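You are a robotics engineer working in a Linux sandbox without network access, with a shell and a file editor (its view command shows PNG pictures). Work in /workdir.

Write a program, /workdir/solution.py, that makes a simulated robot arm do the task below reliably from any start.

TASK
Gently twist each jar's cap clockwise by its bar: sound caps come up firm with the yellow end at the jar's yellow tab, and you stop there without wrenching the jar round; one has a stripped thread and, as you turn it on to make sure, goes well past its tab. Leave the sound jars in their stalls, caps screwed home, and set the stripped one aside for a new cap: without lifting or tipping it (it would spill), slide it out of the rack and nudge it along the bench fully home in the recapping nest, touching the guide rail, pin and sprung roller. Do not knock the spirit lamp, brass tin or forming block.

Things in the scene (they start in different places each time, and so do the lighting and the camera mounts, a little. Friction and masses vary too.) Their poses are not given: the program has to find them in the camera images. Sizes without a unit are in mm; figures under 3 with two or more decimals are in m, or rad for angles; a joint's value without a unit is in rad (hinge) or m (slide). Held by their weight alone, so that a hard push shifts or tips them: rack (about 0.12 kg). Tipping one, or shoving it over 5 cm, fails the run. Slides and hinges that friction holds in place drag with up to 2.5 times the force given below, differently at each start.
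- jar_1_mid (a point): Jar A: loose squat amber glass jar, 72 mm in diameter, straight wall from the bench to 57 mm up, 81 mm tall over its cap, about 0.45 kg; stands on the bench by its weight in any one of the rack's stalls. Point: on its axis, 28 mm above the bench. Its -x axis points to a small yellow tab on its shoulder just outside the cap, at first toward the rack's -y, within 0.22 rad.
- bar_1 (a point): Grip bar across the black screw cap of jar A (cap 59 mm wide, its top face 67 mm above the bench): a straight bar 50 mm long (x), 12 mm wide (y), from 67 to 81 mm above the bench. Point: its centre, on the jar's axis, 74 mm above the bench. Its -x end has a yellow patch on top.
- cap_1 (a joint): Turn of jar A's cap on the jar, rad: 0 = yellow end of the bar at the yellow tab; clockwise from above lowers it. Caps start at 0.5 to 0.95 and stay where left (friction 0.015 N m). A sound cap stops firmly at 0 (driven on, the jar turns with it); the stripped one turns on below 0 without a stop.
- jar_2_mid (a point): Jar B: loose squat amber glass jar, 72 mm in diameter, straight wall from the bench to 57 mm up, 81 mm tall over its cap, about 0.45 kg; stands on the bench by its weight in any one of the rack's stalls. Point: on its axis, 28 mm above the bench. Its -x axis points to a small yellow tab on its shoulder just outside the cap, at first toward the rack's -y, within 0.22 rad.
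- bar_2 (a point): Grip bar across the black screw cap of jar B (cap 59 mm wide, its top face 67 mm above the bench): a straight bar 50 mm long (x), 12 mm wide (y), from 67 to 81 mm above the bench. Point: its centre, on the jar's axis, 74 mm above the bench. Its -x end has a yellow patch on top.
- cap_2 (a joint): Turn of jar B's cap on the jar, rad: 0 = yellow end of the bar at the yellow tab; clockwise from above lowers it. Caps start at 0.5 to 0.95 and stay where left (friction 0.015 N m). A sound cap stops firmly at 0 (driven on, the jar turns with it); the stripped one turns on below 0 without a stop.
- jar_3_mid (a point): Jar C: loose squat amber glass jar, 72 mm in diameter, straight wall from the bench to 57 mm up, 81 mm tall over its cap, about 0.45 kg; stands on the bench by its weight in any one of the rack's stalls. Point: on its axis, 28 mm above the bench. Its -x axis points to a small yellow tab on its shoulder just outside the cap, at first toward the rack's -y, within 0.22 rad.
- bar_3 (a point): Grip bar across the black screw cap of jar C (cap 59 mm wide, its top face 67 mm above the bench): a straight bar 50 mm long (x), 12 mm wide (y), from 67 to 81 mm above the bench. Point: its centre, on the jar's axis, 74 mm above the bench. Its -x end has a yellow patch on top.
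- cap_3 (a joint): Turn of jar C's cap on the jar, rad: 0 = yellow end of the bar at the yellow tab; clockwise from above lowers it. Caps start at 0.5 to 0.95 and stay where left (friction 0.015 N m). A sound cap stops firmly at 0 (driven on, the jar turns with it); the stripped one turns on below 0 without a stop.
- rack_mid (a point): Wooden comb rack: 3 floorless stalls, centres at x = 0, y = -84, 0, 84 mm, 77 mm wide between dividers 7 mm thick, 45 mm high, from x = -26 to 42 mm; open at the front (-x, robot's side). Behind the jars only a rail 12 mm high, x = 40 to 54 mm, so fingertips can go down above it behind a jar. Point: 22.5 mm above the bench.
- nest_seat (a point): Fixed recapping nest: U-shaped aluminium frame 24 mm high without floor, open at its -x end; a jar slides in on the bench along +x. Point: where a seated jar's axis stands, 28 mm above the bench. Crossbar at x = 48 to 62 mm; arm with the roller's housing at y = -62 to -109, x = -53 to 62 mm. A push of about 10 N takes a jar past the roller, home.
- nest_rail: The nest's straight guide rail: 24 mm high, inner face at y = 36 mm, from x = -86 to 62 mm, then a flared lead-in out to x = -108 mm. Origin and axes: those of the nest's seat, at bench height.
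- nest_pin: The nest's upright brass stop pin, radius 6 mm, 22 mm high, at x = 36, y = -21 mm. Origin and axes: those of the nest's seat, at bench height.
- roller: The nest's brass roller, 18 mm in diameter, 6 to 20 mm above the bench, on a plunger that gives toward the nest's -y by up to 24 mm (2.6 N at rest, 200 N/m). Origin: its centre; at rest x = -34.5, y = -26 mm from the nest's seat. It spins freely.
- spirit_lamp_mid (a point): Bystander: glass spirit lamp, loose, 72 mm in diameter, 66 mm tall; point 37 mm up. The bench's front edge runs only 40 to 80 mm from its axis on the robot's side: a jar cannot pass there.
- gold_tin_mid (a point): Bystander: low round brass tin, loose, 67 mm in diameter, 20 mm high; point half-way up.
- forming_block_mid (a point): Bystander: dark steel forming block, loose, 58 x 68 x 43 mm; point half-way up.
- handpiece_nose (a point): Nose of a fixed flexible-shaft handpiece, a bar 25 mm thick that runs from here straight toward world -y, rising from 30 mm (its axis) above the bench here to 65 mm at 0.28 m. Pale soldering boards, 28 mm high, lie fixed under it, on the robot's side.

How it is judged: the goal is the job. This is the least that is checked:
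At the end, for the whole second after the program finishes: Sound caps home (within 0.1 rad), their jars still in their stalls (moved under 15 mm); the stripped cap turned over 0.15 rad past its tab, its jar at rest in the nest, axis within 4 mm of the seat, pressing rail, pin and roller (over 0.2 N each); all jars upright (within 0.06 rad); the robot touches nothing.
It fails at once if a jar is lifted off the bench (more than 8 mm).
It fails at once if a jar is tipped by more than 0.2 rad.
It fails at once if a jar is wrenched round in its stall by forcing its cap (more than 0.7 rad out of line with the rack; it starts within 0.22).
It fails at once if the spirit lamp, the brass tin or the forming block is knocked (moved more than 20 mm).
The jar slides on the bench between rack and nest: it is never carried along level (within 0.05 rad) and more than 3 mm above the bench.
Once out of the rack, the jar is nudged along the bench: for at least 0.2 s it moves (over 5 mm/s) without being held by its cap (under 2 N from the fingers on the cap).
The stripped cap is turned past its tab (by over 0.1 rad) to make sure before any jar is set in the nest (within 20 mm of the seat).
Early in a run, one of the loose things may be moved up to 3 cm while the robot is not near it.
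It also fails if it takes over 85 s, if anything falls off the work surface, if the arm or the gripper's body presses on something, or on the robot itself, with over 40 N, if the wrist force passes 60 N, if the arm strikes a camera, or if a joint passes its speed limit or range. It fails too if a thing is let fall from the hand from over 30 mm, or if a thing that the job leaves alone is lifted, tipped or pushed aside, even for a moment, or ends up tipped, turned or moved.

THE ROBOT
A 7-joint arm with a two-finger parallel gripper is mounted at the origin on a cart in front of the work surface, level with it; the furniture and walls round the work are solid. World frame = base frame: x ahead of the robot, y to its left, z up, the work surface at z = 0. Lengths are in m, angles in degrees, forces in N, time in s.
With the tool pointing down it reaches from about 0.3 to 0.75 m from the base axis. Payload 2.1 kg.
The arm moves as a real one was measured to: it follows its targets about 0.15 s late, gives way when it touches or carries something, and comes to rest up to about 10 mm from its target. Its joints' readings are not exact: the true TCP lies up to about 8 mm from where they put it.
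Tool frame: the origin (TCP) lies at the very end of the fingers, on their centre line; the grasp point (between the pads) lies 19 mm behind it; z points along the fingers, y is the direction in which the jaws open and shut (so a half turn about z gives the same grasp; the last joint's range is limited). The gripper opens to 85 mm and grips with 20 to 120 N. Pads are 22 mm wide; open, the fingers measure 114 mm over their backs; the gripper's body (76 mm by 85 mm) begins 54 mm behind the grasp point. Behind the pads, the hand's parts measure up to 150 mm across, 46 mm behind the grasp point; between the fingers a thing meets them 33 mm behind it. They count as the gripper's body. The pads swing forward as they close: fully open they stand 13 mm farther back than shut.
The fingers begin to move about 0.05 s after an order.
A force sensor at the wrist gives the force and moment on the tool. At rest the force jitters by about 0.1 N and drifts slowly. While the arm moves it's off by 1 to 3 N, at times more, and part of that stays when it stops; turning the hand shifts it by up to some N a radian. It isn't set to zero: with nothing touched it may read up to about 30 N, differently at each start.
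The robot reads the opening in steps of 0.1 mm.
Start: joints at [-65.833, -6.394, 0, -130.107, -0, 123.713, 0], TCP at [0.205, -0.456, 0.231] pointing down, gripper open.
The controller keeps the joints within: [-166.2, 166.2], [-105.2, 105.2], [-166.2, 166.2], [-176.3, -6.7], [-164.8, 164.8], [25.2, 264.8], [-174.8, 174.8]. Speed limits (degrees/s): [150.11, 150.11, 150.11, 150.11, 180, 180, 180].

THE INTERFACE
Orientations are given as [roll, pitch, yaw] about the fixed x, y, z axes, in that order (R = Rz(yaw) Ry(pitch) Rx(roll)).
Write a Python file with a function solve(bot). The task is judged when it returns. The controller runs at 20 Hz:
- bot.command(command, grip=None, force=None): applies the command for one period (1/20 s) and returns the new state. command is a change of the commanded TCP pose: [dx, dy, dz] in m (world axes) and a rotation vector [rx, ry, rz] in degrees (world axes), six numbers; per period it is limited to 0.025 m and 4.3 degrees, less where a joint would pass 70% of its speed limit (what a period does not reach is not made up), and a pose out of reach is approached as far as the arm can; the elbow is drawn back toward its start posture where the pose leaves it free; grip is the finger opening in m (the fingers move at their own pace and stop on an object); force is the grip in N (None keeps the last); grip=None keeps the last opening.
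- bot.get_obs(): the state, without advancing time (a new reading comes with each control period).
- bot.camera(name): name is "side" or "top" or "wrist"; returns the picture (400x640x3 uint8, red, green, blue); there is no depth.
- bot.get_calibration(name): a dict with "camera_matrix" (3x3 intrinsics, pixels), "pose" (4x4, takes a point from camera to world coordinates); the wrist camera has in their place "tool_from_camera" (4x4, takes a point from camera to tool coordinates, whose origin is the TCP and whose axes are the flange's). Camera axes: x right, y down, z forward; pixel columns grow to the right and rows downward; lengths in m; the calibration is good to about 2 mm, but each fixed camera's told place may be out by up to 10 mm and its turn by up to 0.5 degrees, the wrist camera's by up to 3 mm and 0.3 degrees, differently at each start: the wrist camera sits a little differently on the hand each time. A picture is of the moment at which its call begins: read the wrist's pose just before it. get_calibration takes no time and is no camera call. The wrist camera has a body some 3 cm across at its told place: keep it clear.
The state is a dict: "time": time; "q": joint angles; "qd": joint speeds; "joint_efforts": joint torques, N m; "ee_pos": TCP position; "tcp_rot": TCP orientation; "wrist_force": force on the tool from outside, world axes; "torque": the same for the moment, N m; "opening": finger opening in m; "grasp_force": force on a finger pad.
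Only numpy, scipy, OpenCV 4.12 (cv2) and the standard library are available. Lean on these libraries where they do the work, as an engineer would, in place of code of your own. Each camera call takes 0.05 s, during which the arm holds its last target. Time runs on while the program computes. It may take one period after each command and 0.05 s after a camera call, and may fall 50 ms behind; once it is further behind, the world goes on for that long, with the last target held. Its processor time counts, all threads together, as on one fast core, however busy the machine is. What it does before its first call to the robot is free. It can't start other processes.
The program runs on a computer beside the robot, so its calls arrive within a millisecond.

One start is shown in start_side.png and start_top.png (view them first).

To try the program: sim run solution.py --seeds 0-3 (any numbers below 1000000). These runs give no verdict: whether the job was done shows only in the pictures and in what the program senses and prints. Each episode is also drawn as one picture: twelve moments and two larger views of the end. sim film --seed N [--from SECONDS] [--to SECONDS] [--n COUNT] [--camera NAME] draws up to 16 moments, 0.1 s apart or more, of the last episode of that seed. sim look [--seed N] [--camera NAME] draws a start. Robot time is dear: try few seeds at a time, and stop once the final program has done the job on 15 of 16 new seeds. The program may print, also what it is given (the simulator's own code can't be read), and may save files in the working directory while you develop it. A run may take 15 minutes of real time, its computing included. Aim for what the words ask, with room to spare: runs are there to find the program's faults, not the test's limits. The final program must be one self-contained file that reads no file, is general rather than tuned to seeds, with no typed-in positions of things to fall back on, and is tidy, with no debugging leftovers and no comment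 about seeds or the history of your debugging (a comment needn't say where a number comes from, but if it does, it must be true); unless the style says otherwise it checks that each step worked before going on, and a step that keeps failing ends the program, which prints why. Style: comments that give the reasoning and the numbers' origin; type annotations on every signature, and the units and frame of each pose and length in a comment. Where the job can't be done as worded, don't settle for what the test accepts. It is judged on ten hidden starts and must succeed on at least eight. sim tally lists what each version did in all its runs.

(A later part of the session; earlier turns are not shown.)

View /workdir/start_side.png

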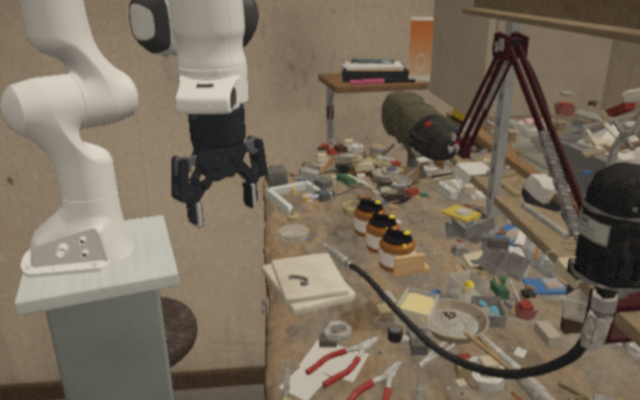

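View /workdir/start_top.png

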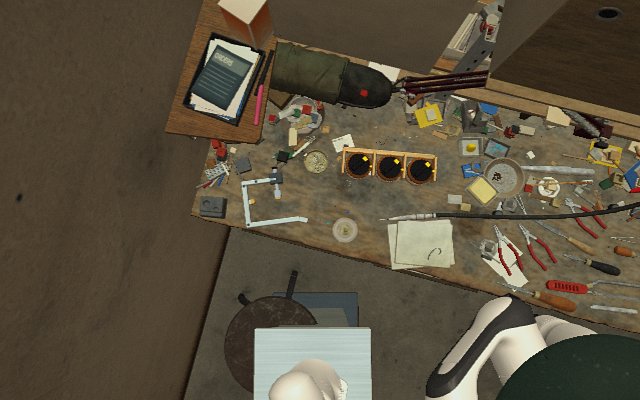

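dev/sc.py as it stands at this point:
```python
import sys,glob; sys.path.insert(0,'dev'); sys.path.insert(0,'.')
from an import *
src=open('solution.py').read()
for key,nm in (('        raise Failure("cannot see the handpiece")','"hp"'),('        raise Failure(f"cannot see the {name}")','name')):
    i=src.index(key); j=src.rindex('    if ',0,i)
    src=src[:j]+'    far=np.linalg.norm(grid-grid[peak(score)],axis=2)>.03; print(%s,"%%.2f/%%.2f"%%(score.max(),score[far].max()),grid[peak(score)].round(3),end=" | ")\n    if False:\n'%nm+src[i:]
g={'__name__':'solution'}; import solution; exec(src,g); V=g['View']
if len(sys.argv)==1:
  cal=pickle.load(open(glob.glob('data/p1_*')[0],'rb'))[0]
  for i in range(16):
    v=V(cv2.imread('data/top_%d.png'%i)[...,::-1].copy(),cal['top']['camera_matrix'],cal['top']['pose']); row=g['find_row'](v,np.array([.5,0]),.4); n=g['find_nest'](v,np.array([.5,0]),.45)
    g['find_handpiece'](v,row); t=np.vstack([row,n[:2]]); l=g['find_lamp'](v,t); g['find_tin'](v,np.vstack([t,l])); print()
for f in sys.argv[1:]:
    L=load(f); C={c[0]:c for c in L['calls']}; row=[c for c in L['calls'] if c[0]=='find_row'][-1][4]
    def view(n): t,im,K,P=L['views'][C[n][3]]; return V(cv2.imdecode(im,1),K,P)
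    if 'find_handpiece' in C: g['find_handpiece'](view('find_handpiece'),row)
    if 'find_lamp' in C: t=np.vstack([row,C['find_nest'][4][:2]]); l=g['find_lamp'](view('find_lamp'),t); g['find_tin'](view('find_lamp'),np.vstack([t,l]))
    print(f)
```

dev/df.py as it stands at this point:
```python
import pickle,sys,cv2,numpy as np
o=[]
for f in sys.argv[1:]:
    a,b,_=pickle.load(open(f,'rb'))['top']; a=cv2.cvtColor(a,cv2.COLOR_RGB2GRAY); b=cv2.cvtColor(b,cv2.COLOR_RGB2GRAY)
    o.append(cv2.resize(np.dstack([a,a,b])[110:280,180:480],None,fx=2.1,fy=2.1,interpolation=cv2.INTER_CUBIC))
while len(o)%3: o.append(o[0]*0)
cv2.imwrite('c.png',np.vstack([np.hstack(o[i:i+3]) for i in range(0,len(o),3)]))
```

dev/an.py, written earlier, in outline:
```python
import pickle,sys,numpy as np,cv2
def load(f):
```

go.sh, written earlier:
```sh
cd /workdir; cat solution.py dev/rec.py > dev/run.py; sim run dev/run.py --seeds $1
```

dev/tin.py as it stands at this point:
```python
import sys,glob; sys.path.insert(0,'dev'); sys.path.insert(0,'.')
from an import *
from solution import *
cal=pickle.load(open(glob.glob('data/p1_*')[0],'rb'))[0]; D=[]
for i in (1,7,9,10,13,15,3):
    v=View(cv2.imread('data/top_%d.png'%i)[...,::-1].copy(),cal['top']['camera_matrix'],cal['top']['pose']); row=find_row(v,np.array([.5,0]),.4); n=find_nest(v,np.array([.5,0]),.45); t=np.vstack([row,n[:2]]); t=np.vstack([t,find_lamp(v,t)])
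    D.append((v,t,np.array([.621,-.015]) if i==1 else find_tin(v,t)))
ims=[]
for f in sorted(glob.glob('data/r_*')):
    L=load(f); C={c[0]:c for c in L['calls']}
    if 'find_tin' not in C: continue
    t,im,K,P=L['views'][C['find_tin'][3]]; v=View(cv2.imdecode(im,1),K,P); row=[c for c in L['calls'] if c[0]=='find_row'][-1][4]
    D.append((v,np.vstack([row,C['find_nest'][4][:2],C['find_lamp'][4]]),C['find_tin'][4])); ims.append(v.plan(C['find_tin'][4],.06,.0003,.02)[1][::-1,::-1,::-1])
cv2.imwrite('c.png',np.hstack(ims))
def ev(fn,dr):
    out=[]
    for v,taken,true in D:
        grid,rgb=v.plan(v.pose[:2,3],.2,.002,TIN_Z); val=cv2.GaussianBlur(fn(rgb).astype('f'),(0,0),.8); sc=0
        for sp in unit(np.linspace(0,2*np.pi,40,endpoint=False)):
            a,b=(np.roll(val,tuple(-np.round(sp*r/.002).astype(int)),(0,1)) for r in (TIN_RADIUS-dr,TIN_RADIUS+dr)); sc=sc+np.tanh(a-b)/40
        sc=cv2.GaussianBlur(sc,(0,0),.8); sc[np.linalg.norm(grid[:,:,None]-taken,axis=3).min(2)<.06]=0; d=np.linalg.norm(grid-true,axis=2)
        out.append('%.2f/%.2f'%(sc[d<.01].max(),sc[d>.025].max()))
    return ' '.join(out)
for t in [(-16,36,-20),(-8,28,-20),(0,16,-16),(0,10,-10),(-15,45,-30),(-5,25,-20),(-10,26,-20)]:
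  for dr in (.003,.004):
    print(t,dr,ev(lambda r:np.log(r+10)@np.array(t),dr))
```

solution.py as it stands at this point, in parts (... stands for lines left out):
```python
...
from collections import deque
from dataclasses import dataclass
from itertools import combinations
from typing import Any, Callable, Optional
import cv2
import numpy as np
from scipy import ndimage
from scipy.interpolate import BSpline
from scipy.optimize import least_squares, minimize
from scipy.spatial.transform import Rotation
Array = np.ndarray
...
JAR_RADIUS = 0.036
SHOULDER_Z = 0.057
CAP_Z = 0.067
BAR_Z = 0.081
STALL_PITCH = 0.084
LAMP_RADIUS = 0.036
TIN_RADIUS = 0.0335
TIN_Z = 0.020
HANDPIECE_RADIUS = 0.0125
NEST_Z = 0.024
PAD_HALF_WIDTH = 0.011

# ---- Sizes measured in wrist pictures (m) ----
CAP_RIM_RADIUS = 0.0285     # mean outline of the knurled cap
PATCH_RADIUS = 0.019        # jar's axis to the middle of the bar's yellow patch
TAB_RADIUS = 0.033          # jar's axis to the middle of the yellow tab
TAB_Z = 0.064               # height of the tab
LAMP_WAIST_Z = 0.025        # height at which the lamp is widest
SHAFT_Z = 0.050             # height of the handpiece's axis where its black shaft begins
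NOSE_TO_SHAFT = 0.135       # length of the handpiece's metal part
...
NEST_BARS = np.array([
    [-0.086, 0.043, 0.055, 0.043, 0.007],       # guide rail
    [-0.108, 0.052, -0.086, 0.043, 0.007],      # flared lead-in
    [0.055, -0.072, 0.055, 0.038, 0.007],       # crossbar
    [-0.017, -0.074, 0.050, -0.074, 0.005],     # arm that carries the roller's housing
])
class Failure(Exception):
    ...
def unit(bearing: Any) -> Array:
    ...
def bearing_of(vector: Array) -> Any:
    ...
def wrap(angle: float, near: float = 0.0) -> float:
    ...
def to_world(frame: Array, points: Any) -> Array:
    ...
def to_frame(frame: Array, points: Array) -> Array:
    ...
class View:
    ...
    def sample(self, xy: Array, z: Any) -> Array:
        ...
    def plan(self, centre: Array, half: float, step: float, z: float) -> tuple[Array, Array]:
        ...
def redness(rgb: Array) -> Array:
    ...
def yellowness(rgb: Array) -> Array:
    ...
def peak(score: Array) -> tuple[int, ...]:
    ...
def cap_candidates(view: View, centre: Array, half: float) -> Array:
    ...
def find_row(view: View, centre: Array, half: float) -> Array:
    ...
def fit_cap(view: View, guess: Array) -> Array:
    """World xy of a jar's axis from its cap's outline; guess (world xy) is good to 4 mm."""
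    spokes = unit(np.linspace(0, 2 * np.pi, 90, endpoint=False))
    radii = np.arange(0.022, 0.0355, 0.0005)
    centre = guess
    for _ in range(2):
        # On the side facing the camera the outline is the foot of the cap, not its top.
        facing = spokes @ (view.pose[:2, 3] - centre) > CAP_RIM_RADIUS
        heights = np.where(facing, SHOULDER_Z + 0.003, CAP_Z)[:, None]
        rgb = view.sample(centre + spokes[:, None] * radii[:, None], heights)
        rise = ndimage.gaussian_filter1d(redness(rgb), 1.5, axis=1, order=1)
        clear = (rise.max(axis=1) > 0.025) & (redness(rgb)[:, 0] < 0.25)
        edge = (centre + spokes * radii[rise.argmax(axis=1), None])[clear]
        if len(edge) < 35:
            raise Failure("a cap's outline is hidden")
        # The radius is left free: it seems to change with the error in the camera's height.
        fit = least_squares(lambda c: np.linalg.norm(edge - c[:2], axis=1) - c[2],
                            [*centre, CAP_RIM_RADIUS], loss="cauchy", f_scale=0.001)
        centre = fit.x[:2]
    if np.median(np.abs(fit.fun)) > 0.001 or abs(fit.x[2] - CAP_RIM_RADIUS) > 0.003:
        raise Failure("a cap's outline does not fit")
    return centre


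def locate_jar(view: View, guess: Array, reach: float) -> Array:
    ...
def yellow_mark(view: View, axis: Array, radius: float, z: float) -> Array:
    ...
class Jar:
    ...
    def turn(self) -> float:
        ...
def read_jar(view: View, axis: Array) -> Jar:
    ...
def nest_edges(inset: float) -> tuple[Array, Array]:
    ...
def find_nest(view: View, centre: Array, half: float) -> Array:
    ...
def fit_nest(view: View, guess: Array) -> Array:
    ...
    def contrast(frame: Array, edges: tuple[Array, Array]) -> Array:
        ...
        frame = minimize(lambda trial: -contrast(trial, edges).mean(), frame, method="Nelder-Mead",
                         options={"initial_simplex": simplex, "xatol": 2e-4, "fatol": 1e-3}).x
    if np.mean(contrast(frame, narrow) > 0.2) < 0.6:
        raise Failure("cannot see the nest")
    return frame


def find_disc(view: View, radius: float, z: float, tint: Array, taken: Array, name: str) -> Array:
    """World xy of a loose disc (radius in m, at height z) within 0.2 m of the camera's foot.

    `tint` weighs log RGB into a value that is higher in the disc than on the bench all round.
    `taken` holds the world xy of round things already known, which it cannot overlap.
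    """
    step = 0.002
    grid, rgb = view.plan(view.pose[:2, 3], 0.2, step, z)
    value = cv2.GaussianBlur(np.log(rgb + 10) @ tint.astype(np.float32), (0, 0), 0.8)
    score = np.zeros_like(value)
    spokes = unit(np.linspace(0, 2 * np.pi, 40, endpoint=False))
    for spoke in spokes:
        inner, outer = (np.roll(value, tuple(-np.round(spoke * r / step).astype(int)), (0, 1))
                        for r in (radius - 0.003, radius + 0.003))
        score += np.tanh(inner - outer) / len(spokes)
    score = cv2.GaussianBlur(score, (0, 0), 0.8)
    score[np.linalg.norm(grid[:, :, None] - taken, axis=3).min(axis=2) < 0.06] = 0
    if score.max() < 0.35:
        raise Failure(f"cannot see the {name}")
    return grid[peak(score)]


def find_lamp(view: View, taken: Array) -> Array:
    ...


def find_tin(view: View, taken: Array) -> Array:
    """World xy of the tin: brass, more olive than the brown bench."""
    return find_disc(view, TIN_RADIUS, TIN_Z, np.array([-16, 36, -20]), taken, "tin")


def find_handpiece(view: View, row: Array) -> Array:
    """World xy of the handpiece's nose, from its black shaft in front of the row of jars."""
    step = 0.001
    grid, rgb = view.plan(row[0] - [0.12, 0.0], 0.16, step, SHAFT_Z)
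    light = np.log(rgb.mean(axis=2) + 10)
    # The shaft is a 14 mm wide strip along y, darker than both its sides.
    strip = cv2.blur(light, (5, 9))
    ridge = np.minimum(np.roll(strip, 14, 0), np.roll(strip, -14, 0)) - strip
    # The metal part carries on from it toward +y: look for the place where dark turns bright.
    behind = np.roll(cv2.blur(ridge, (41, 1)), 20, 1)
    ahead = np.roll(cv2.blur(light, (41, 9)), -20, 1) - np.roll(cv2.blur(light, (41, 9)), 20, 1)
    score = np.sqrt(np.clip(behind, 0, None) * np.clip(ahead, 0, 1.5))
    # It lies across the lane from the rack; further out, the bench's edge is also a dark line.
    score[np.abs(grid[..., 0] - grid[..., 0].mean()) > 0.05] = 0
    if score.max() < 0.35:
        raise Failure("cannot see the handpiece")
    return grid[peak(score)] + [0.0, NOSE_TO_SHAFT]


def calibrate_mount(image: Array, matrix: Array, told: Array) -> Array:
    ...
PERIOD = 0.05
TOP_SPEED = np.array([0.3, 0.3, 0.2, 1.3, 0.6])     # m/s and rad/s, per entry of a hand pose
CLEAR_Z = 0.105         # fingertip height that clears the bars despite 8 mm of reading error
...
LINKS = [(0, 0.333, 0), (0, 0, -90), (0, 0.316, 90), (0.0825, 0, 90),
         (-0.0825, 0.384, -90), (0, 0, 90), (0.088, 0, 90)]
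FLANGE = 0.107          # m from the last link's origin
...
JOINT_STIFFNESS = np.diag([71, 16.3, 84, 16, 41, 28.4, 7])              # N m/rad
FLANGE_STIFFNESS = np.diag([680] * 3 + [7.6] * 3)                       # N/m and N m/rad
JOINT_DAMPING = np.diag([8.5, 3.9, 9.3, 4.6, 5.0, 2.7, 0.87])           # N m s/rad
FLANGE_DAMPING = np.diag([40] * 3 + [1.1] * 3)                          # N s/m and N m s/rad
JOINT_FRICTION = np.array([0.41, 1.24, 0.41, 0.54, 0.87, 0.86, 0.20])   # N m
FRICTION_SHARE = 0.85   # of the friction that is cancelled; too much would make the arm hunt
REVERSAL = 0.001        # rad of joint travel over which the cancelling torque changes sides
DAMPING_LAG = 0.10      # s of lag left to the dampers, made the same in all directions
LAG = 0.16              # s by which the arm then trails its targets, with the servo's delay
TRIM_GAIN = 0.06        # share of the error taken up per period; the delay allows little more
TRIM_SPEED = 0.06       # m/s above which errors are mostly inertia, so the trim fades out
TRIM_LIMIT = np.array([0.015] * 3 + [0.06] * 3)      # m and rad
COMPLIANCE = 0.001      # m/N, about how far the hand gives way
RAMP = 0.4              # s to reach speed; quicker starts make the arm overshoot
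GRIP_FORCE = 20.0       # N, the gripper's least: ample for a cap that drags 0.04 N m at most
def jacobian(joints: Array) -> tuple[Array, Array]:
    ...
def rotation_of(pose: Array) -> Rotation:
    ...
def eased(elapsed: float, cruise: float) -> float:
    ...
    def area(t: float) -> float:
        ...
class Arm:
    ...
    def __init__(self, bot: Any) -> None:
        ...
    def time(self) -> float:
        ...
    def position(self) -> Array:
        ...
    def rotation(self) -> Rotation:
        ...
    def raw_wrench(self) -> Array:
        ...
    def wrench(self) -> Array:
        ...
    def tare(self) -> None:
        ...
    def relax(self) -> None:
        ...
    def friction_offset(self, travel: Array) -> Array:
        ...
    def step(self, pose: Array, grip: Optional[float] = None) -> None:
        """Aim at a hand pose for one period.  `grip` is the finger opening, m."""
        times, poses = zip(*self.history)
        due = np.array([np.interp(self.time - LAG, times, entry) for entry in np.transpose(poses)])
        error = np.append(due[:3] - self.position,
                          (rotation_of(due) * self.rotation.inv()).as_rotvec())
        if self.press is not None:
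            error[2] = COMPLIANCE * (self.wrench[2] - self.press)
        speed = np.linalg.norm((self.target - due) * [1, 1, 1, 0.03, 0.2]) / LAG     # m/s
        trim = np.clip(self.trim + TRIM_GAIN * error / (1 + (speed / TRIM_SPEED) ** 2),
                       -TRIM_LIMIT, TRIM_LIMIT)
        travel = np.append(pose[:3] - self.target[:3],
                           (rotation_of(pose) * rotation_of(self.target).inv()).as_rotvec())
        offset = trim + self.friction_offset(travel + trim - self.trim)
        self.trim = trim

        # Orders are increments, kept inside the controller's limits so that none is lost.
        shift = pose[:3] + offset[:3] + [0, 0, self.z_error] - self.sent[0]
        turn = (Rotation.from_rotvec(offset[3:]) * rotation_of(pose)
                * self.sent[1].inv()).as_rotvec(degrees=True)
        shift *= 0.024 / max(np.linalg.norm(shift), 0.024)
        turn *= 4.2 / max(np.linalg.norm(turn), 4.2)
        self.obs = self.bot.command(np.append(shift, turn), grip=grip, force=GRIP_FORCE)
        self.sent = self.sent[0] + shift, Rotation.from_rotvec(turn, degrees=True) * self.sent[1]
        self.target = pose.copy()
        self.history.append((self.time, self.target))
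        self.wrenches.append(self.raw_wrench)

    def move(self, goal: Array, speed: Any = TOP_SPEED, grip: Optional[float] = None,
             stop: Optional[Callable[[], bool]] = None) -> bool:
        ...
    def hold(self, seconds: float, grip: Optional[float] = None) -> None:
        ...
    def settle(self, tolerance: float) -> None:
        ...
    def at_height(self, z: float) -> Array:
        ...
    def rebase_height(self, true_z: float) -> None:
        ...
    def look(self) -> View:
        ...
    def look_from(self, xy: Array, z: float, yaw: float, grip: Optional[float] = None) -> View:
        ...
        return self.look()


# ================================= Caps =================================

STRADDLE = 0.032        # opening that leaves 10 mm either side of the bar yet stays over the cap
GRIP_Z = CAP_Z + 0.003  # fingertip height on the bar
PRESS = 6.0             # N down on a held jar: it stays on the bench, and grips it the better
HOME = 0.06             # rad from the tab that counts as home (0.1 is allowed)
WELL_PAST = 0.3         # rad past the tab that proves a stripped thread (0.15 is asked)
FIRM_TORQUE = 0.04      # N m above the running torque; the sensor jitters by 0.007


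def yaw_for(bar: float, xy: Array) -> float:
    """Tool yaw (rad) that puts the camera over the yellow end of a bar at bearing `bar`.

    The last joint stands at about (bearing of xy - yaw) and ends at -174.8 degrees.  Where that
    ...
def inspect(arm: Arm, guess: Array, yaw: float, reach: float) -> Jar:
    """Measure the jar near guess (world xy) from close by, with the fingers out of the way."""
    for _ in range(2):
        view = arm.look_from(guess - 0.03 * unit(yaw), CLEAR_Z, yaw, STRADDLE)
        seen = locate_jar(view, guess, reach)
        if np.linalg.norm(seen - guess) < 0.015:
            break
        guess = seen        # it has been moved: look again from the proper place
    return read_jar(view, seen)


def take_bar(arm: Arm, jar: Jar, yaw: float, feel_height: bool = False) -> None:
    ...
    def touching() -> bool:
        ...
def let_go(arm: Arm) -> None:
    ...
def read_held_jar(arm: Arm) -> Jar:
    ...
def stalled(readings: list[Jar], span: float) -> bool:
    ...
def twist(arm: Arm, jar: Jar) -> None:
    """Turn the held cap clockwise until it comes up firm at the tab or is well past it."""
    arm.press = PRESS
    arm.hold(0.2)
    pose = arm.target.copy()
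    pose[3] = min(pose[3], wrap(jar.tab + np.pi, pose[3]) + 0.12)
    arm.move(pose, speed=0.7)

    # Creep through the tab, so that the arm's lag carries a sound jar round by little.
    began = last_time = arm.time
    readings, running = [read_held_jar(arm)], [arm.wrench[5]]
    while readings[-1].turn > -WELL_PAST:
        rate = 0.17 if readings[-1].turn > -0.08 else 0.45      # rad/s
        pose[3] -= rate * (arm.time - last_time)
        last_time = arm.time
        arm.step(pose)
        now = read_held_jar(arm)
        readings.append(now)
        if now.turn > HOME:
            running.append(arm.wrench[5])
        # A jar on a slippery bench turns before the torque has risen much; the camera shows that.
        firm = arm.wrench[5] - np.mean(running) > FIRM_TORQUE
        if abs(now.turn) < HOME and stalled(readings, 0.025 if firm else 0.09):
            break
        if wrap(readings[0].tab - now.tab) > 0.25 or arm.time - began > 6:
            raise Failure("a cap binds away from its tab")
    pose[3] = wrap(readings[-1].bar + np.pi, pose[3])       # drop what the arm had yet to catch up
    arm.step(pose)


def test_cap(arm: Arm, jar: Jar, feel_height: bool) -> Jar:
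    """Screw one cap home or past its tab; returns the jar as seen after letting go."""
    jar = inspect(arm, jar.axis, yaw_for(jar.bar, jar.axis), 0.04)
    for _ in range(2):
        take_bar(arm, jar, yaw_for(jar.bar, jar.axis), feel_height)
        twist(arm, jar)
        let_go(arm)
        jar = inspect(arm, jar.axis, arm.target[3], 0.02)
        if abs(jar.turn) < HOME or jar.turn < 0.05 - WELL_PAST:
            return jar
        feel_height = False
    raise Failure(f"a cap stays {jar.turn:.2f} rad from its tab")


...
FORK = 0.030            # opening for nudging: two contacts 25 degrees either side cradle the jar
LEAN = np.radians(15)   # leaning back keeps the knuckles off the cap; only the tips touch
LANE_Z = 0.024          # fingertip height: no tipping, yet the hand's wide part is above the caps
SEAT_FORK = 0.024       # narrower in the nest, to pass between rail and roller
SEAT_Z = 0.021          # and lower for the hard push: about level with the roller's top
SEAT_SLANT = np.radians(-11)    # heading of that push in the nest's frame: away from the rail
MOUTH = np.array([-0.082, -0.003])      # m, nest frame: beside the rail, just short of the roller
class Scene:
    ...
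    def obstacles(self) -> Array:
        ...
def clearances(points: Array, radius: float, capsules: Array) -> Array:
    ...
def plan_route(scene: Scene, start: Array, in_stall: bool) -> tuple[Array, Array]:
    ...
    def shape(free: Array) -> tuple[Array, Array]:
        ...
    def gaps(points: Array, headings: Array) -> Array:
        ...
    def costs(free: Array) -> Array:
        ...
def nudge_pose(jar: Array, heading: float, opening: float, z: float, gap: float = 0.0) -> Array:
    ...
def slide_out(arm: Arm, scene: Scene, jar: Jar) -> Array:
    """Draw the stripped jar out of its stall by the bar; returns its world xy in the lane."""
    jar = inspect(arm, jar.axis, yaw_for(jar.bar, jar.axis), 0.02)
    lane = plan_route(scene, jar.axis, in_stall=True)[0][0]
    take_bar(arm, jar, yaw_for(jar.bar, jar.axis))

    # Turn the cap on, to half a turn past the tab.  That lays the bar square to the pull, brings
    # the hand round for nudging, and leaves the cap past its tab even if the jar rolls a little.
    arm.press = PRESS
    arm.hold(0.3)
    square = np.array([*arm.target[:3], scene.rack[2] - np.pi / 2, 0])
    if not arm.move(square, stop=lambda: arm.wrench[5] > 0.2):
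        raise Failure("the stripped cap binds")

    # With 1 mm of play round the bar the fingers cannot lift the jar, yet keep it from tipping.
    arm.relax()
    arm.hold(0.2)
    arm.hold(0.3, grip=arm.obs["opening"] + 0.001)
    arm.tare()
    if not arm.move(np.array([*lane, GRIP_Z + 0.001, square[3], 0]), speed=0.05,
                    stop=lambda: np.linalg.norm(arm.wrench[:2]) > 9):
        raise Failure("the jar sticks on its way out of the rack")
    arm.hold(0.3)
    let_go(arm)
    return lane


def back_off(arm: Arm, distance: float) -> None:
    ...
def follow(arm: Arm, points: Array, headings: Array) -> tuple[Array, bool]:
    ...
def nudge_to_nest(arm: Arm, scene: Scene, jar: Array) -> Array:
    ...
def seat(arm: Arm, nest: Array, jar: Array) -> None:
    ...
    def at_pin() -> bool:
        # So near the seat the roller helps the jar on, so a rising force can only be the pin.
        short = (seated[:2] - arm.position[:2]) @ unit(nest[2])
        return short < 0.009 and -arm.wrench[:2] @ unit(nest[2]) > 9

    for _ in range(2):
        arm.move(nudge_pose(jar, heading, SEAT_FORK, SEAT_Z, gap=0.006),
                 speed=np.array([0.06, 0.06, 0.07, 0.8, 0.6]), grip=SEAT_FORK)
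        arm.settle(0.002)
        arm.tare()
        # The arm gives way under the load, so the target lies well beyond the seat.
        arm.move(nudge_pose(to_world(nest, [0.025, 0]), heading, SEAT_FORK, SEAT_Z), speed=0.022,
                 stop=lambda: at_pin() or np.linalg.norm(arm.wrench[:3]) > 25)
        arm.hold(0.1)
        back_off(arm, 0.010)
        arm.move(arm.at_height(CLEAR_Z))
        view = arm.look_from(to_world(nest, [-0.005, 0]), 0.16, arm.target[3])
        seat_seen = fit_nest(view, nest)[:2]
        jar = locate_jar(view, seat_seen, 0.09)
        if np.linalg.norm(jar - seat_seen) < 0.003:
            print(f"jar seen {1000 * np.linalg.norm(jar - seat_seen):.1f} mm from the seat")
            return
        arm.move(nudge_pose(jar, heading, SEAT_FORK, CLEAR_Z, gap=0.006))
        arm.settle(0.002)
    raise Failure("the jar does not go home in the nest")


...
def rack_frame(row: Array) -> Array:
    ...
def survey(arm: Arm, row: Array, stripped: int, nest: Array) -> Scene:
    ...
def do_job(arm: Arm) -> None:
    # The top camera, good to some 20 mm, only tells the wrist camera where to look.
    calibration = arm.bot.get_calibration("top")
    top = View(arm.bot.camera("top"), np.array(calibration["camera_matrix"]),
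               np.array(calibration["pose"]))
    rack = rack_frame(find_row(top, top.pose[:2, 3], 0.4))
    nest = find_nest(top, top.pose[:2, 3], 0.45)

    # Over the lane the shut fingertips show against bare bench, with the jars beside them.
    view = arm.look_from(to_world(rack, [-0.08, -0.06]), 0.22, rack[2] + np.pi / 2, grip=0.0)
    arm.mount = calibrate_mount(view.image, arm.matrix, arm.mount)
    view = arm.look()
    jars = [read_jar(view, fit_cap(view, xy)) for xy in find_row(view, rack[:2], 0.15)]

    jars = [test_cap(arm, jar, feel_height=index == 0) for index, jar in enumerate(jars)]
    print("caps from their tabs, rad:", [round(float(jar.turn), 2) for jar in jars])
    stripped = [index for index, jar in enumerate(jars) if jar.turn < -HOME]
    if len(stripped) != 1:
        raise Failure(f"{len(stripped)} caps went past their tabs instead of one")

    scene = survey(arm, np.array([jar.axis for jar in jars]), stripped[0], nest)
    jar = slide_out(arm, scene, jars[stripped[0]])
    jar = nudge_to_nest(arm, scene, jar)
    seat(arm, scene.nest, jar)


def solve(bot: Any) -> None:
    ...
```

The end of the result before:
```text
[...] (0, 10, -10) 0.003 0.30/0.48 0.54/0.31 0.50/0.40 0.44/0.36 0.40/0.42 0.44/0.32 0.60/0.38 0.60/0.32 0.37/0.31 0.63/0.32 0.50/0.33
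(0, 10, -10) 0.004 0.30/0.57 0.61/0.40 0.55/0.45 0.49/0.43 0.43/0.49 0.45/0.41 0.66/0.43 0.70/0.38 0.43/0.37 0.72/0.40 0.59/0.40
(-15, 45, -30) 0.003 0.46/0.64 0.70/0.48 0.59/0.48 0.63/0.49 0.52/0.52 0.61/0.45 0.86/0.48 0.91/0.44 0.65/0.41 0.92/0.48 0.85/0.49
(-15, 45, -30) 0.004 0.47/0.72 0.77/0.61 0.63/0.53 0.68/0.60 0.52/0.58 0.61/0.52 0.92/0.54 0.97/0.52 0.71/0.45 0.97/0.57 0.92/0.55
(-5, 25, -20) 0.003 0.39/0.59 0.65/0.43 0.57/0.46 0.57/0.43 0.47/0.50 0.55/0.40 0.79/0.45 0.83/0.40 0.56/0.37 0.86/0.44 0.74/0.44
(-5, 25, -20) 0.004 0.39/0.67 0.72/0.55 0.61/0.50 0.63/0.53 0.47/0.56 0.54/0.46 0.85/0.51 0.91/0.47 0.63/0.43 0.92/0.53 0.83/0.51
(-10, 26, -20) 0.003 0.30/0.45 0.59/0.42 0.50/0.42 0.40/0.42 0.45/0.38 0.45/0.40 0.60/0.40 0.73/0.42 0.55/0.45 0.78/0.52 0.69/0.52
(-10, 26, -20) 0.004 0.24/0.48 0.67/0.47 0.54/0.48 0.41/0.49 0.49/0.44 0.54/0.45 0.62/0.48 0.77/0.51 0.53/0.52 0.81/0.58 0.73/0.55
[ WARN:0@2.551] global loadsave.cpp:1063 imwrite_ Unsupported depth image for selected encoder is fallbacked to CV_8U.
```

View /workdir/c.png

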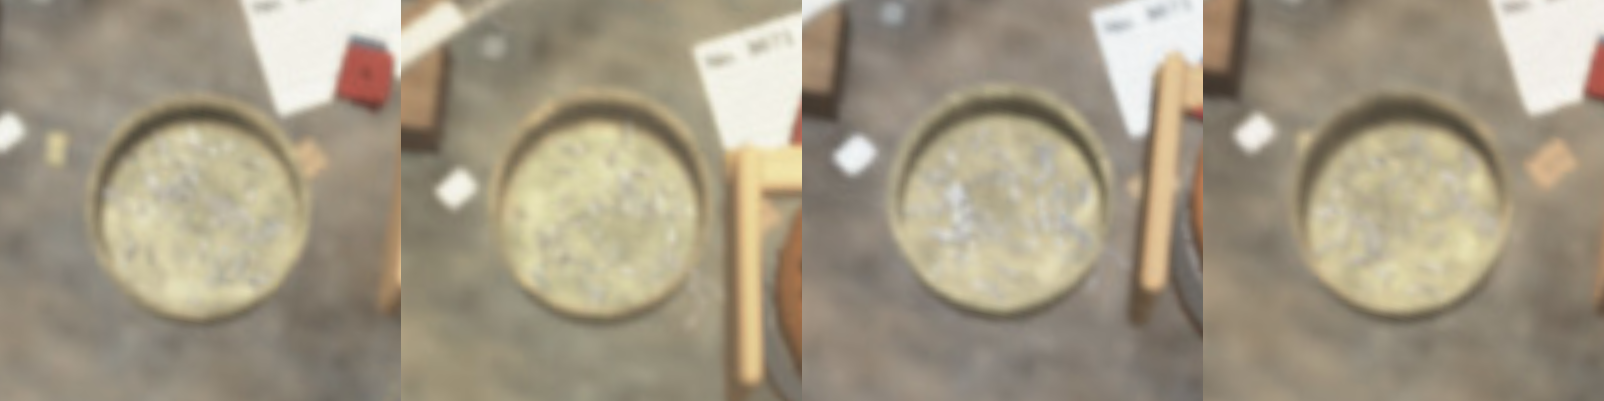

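```bash
cd /workdir; sed -i 's/for r in (TIN_RADIUS-dr,TIN_RADIUS+dr)/for r in (TIN_RADIUS-dr,TIN_RADIUS+.004)/; s/^for t in .*/for t in [(-16,36,-20),(-15,45,-30),(-12,32,-16),(-8,22,-10),(-20,40,-16),(-6,24,-14)]:/; s/for dr in (.003,.004)/for dr in (.007,.010)/' dev/tin.py; python3 dev/tin.py 2>/dev/null
```

```text
(-16, 36, -20) 0.007 0.42/0.61 0.78/0.47 0.83/0.48 0.59/0.55 0.73/0.46 0.77/0.43 0.91/0.45 0.91/0.47 0.72/0.50 0.93/0.55 0.84/0.52
(-16, 36, -20) 0.01 0.44/0.61 0.79/0.61 0.90/0.59 0.47/0.61 0.78/0.50 0.81/0.48 0.86/0.54 0.90/0.50 0.75/0.61 0.87/0.59 0.85/0.55
(-15, 45, -30) 0.007 0.41/0.74 0.79/0.69 0.83/0.62 0.63/0.70 0.68/0.65 0.72/0.58 0.90/0.59 0.96/0.57 0.79/0.54 0.96/0.67 0.92/0.64
(-15, 45, -30) 0.01 0.47/0.75 0.78/0.69 0.90/0.75 0.50/0.74 0.72/0.68 0.74/0.60 0.83/0.66 0.94/0.60 0.82/0.67 0.90/0.72 0.91/0.67
(-12, 32, -16) 0.007 0.59/0.55 0.80/0.53 0.91/0.46 0.78/0.53 0.76/0.54 0.88/0.51 0.98/0.53 0.92/0.59 0.83/0.55 0.92/0.54 0.86/0.60
(-12, 32, -16) 0.01 0.60/0.60 0.84/0.68 0.96/0.52 0.84/0.62 0.83/0.59 0.89/0.57 0.98/0.59 0.96/0.64 0.94/0.67 0.96/0.70 0.95/0.66
(-8, 22, -10) 0.007 0.59/0.54 0.78/0.53 0.90/0.44 0.77/0.46 0.74/0.51 0.89/0.54 0.97/0.47 0.86/0.58 0.76/0.69 0.87/0.56 0.79/0.61
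(-8, 22, -10) 0.01 0.58/0.56 0.86/0.65 0.95/0.49 0.86/0.54 0.83/0.55 0.89/0.59 0.98/0.53 0.94/0.64 0.90/0.74 0.91/0.75 0.93/0.66
(-20, 40, -16) 0.007 0.63/0.60 0.80/0.58 0.93/0.47 0.80/0.49 0.84/0.51 0.93/0.54 0.99/0.50 0.93/0.56 0.81/0.69 0.93/0.57 0.86/0.63
(-20, 40, -16) 0.01 0.60/0.60 0.86/0.71 0.97/0.52 0.89/0.56 0.91/0.57 0.94/0.56 0.99/0.56 0.98/0.64 0.95/0.71 0.97/0.66 0.97/0.71
(-6, 24, -14) 0.007 0.54/0.58 0.79/0.51 0.90/0.49 0.76/0.56 0.71/0.56 0.85/0.51 0.97/0.52 0.89/0.59 0.81/0.56 0.90/0.59 0.84/0.57
(-6, 24, -14) 0.01 0.58/0.61 0.84/0.64 0.95/0.56 0.81/0.62 0.79/0.61 0.85/0.55 0.97/0.58 0.94/0.63 0.91/0.67 0.94/0.66 0.94/0.66
```

```bash
cd /workdir; python3 - <<'E'
s=open('solution.py').read()
def rep(a,b):
    global s
    assert s.count(a)==1,a
    s=s.replace(a,b)
def between(a,b,new):
    global s
    i=s.index(a); j=s.index(b,i); s=s[:i]+new+s[j:]
between("def find_disc","def find_handpiece",'''def find_disc(view: View, name: str, radii: tuple[float, float], z: float, tint: Array,
              taken: Array) -> Array:
    """World xy of a round thing at height z (m), within 0.2 m of the point under the camera.

    `tint` weighs log RGB into a value that is higher, all the way round, at the first of the
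    `radii` (m) than at the second.  `taken` holds the world xy of round things already known.
    """
    step = 0.002
    grid, rgb = view.plan(view.pose[:2, 3], 0.2, step, z)
    value = cv2.GaussianBlur(np.log(rgb + 10) @ tint.astype(np.float32), (0, 0), 0.8)
    score = np.zeros_like(value)
    spokes = unit(np.linspace(0, 2 * np.pi, 40, endpoint=False))
    for spoke in spokes:
        inner, outer = (np.roll(value, tuple(-np.round(spoke * r / step).astype(int)), (0, 1))
                        for r in radii)
        score += np.tanh(inner - outer) / len(spokes)
    score = cv2.GaussianBlur(score, (0, 0), 0.8)
    score[np.linalg.norm(grid[:, :, None] - taken, axis=3).min(axis=2) < 0.06] = 0
    if score.max() < 0.5:       # 1 would be a perfect ring
        raise Failure(f"cannot see the {name}")
    return grid[peak(score)]


def find_lamp(view: View, taken: Array) -> Array:
    """World xy of the lamp: frosted glass, paler and less yellow than the bench."""
    return find_disc(view, "lamp", (LAMP_RADIUS - 0.003, LAMP_RADIUS + 0.003), LAMP_WAIST_Z,
                     np.array([0, -6, 12]), taken)


def find_tin(view: View, taken: Array) -> Array:
    """World xy of the tin: inside its dark wall it is brighter and more olive than the bench."""
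    return find_disc(view, "tin", (TIN_RADIUS - 0.007, TIN_RADIUS + 0.004), TIN_Z,
                     np.array([-12, 32, -16]), taken)


''')
rep("score.max() < 0.35:","score.max() < 0.25:")
rep("# ---- Sizes measured in wrist pictures (m) ----","# ---- Sizes estimated from wrist pictures (m) ----")
rep("            error[2] = COMPLIANCE * (self.wrench[2] - self.press)\n","            # Never over 1 mm above the target, lest a drifting sensor make the hand lift its load.\n            error[2] = min(COMPLIANCE * (self.wrench[2] - self.press), error[2] + 0.001)\n")
rep("PRESS = 6.0 ","PRESS = 8.0 ")
rep("FIRM_TORQUE = 0.04      # N m above the running torque; the sensor jitters by 0.007","FIRM_TORQUE = 0.025     # N m above the running torque; single readings jitter by about 0.007")
rep("        if now.turn > HOME:\n","        if now.turn > 0.02:\n")
rep("np.mean(running) > FIRM","np.mean(running[-4:]) > FIRM")
rep("0.025 if firm else 0.09","0.02 if firm else 0.06")
rep("rate = 0.17 if","rate = 0.15 if")
rep('''    square = np.array([*arm.target[:3], scene.rack[2] - np.pi / 2, 0])
    if not arm.move(square, stop=lambda: arm.wrench[5] > 0.2):
        raise Failure("the stripped cap binds")
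''','''    square = scene.rack[2] - np.pi / 2
    arm.move(np.array([*arm.target[:3], square, 0]))
''')
rep("square[3], 0]","square, 0]")
between("def test_cap","    for _ in range(2):\n        take_bar",'''def test_cap(arm: Arm, guess: Array, rack_yaw: float, feel_height: bool) -> Jar:
    """Screw the cap near guess (world xy) home or past its tab; returns the jar as left."""
    # Tabs start toward the rack's -y and caps about 0.7 rad short of them.
    jar = found = inspect(arm, guess, yaw_for(rack_yaw - np.pi / 2 + 0.7, guess), 0.04)
''')
rep('''jar.turn < 0.05 - WELL_PAST:
''','''jar.turn < 0.05 - WELL_PAST:
            print(f"cap turned from {found.turn:.2f} to {jar.turn:.2f} rad; its jar shifted "
                  f"{1000 * np.linalg.norm(jar.axis - found.axis):.1f} mm and turned "
                  f"{abs(wrap(jar.tab - found.tab)):.2f} rad")
''')
between("    view = arm.look_from(to_world(rack, [-0.08, -0.06])","    stripped = [",'''    view = arm.look_from(to_world(rack, [-0.09, -0.05]), 0.24, rack[2] + np.pi / 2, grip=0.0)
    arm.mount = calibrate_mount(view.image, arm.matrix, arm.mount)
    row = find_row(arm.look(), rack[:2], 0.15)

    jars = [test_cap(arm, xy, rack[2], feel_height=index == 0) for index, xy in enumerate(row)]
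''')
between("        arm.move(nudge_pose(to_world(nest, [0.025","        arm.move(nudge_pose(jar, heading, SEAT_FORK, CLEAR_Z",'''        arm.move(nudge_pose(to_world(nest, [0.025, 0]), heading, SEAT_FORK, SEAT_Z), speed=0.022,
                 stop=lambda: at_pin() or np.linalg.norm(arm.wrench[:3]) > 25)
        felt_pin = at_pin()
        arm.hold(0.1)
        back_off(arm, 0.010)
        arm.move(arm.at_height(CLEAR_Z))
        view = arm.look_from(to_world(nest, [-0.005, 0]), 0.16, arm.target[3])
        nest_seen = fit_nest(view, nest)
        jar = locate_jar(view, nest[:2], 0.09)
        along, across = to_frame(nest_seen, jar)
        # The pin rules out overshoot, so only a jar short of the seat is held to a tight limit.
        if felt_pin and -0.002 < along < 0.005 and abs(across) < 0.003:
            print(f"jar felt the pin; seen {1000 * along:.1f} mm along and "
                  f"{1000 * across:.1f} mm across from the seat")
            return
''')
open('solution.py','w').write(s)
E
sh dev/go.sh 20-23 | tee /tmp/o.txt; F=$(grep -o 'data/r_[0-9]*.pkl' /tmp/o.txt); python3 dev/sum.py $F; python3 dev/sc.py $F; python3 dev/df.py $F
```

View /workdir/c.png

```text
seed 20: ran (64.59 s, 0.49 s of it while the program computed)
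  peaks (forces smoothed over 0.04 s; joint_speed as a share of its limit): {'wrist_N': 15.32, 'joint_speed': 0.45}
  printed:
    cap turned from 0.53 to -0.01 rad; its jar shifted 0.8 mm and turned 0.04 rad
    cap turned from 0.50 to -0.01 rad; its jar shifted 1.1 mm and turned 0.05 rad
    cap turned from 0.63 to -0.39 rad; its jar shifted 2.3 mm and turned 0.00 rad
    jar felt the pin; seen 3.7 mm along and 0.2 mm across from the seat
    done after 62.9 s
    data/r_92246083.pkl zerr 0.005102220389025636 mount [-0.00298404 -0.00153751  0.00086913]
seed 21: ran (67.13 s, 0.43 s of it while the program computed)
  peaks (forces smoothed over 0.04 s; joint_speed as a share of its limit): {'wrist_N': 14.66, 'joint_speed': 0.4}
  printed:
    cap turned from 0.66 to -0.01 rad; its jar shifted 1.1 mm and turned 0.04 rad
    cap turned from 0.94 to -0.38 rad; its jar shifted 2.1 mm and turned 0.00 rad
    cap turned from 0.58 to -0.02 rad; its jar shifted 3.1 mm and turned 0.08 rad
    jar felt the pin; seen 0.9 mm along and 0.9 mm across from the seat
    done after 65.6 s
    data/r_92246164.pkl zerr 0.0050638834970116176 mount [-0.00198988 -0.00153767  0.00058025]
seed 22: ran (68.92 s, 0.67 s of it while the program computed)
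  peaks (forces smoothed over 0.04 s; joint_speed as a share of its limit): {'wrist_N': 13.79, 'joint_speed': 0.4}
  printed:
    cap turned from 0.93 to -0.39 rad; its jar shifted 1.5 mm and turned 0.01 rad
    cap turned from 0.67 to -0.01 rad; its jar shifted 0.4 mm and turned 0.04 rad
    cap turned from 0.68 to -0.01 rad; its jar shifted 0.9 mm and turned 0.05 rad
    jar felt the pin; seen 2.2 mm along and 0.5 mm across from the seat
    done after 67.4 s
    data/r_92246217.pkl zerr 0.005166221948388158 mount [-0.00298682 -0.00102095  0.00086926]
seed 23: ran (68.69 s, 0.39 s of it while the program computed)
  peaks (forces smoothed over 0.04 s; joint_speed as a share of its limit): {'wrist_N': 13.61, 'joint_speed': 0.4}
  printed:
    cap turned from 0.80 to -0.40 rad; its jar shifted 2.2 mm and turned 0.00 rad
    cap turned from 0.86 to -0.01 rad; its jar shifted 1.2 mm and turned 0.04 rad
    cap turned from 0.82 to -0.01 rad; its jar shifted 1.9 mm and turned 0.04 rad
    jar felt the pin; seen 0.9 mm along and 0.8 mm across from the seat
    done after 67.2 s
    data/r_92246219.pkl zerr 0.005065348176394285 mount [-0.00398497 -0.00101747  0.00115929]
seed 20 drawn, picture: /workdir/pics/film_15_20.png
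seed 21 drawn, picture: /workdir/pics/film_15_21.png
seed 22 drawn, picture: /workdir/pics/film_15_22.png
seed 23 drawn, picture: /workdir/pics/film_15_23.png
4 run
== data/r_92246083.pkl t 62.9 []
 jar moved mm [0.8, 1.1, 2.3] turned [-0.04, -0.05, 0.0] min fz twist [-2.2, -1.0, -1.1]
 follows 1 dev max 3.2 plan gaps jars [111.6  41.5] lamp,tin,hp [20.  43.1 35.2] div 16.0 Fmax 2.8
 slide F [2.6 1.2 1.1] z 0.0693 0.0715 landing err [ 1.4 -1.9]
 seat: hand end [ 8.1 -0. ] F [-12.8   4.1] lat range -44.2 0.8 ramp F [-8.8 -0.7] z 0.0205 0.0226 jar-seat [3.7 0.2] nest refit [ 0.7 -1.5]
== data/r_92246164.pkl t 65.6 []
 jar moved mm [1.1, 2.1, 3.1] turned [-0.04, -0.0, -0.08] min fz twist [-2.7, -0.9, -1.6]
 follows 1 dev max 2.4 plan gaps jars [43.  22.2] lamp,tin,hp [24.5 43.4 11.5] div 22.0 Fmax 3.1
 slide F [2.5 0.9 1.3] z 0.0698 0.072 landing err [ 0.8 -0.8]
 seat: hand end [7.3 0.5] F [-12.5   4.1] lat range -39.3 1.2 ramp F [-9.6 -0.9] z 0.0203 0.0225 jar-seat [0.9 0.9] nest refit [ 2.6 -3.3]
== data/r_92246217.pkl t 67.4 []
 jar moved mm [1.5, 0.4, 0.9] turned [0.01, -0.04, -0.05] min fz twist [-2.3, -0.8, -1.2]
 follows 1 dev max 2.9 plan gaps jars [ 5.1 10.7] lamp,tin,hp [18.6 47.1  4.8] div 9.3 Fmax 3.5
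 slide F [2.5 1.1 1.4] z 0.0693 0.0716 landing err [ 2.8 -2.4]
 seat: hand end [7.9 0.4] F [-12.5   3.1] lat range -29.5 0.7 ramp F [-9.1 -1.1] z 0.0201 0.0225 jar-seat [2.2 0.5] nest refit [ 1.2 -1.5]
== data/r_92246219.pkl t 67.2 []
 jar moved mm [2.2, 1.2, 1.9] turned [0.0, -0.04, -0.04] min fz twist [-2.6, -1.0, -1.1]
 follows 1 dev max 2.6 plan gaps jars [10.5 15.7] lamp,tin,hp [17.2 39.   9.3] div 10.9 Fmax 3.2
 slide F [2.6 0.8 1.2] z 0.0694 0.0716 landing err [ 3.6 -2.7]
 seat: hand end [6.5 0.2] F [-12.2   1.8] lat range -20.0 0.6 ramp F [-8.9 -1.1] z 0.0202 0.0217 jar-seat [0.9 0.8] nest refit [ 2.  -2.1]
hp 0.58/0.41 [ 0.458 -0.342] | lamp 0.84/0.52 [ 0.421 -0.103] | tin 0.89/0.56 [ 0.619 -0.051] | data/r_92246083.pkl
hp 0.62/0.35 [ 0.457 -0.343] | lamp 0.89/0.54 [ 0.407 -0.111] | tin 0.90/0.61 [ 0.607 -0.049] | data/r_92246164.pkl
hp 0.62/0.34 [ 0.459 -0.342] | lamp 0.85/0.48 [ 0.414 -0.092] | tin 0.93/0.63 [ 0.614 -0.034] | data/r_92246217.pkl
hp 0.63/0.40 [ 0.457 -0.342] | lamp 0.74/0.54 [ 0.426 -0.133] | tin 0.91/0.58 [ 0.612 -0.029] | data/r_92246219.pkl
```

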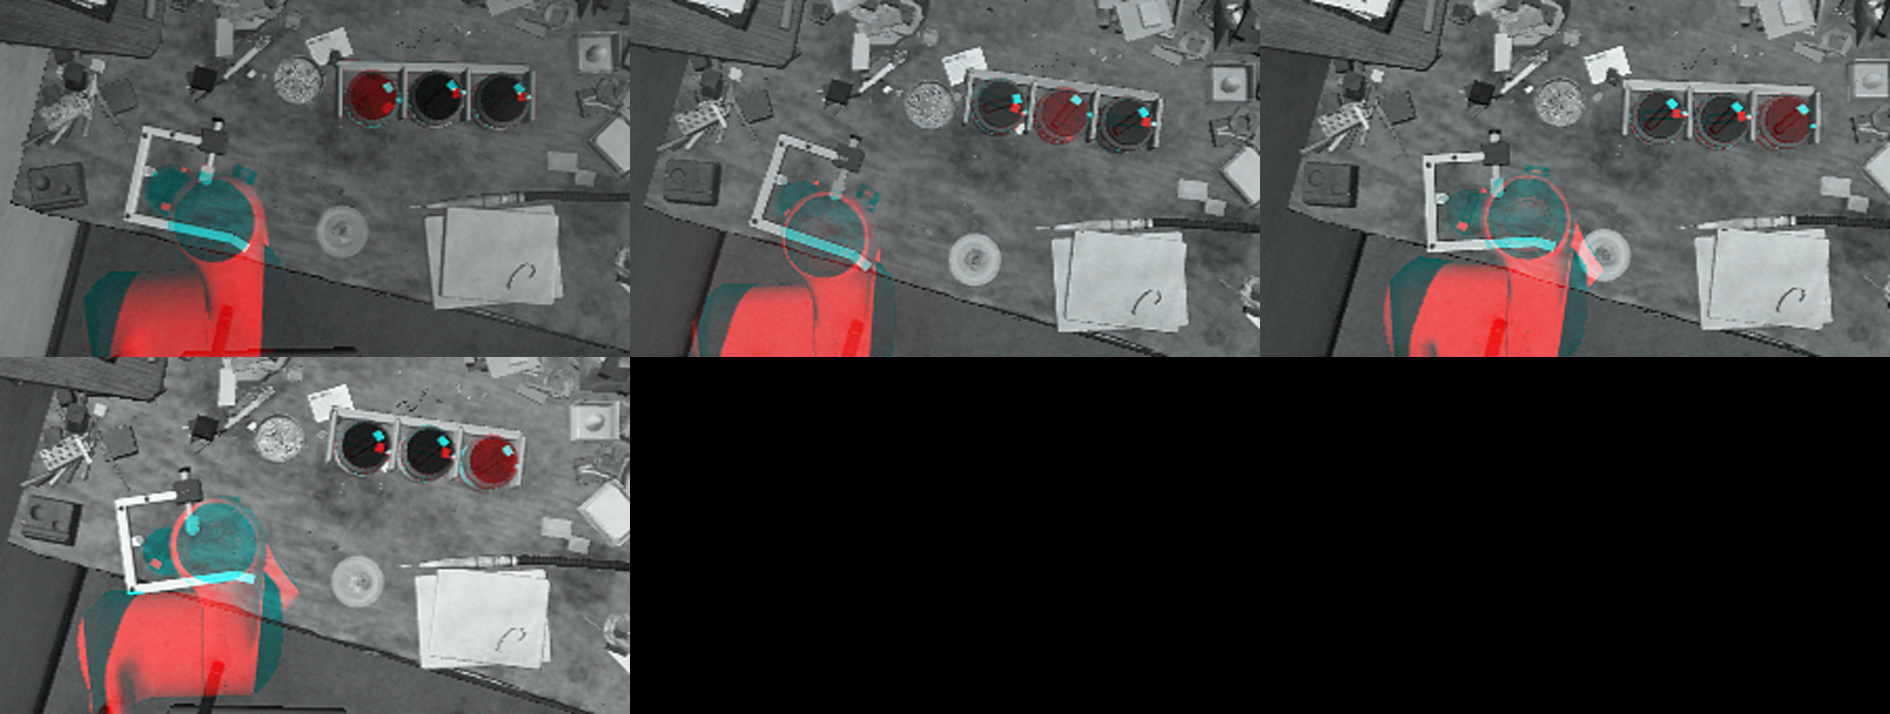

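```bash
cd /workdir; cat > dev/nv.py <<'E'
import sys; sys.path.insert(0,'dev'); sys.path.insert(0,'.')
from an import *
from solution import *
out=[]
for f in sys.argv[1:]:
    L=load(f); t,im,K,P=L['views'][-1]; v=View(cv2.imdecode(im,1),K,P); n=fit_nest(v,[c for c in L['calls'] if c[0]=='fit_nest'][-1][4]); j=locate_jar(v,n[:2],.05); print(to_frame(n,j)*1e3)
    g=np.dstack(np.meshgrid(np.arange(-.125,.08,.0003),np.arange(.07,-.11,-.0003)))
    a=v.sample(to_world(n,g),.024).astype(np.uint8)[...,::-1].copy()
    for p in list(nest_edges(0)[0])+[(.036,-.021),(-.0345,-.029),(0,0)]: cv2.circle(a,(int((p[0]+.125)/.0003),int((.07-p[1])/.0003)),1,(0,0,255),-1)
    out.append(a)
cv2.imwrite('a.png',np.hstack(out))
E
python3 dev/nv.py data/r_92246083.pkl data/r_92246164.pkl data/r_92246217.pkl
```

View /workdir/a.png

```text
[3.75   0.1853]
[1.0491 0.9234]
[2.1937 0.5486]
```

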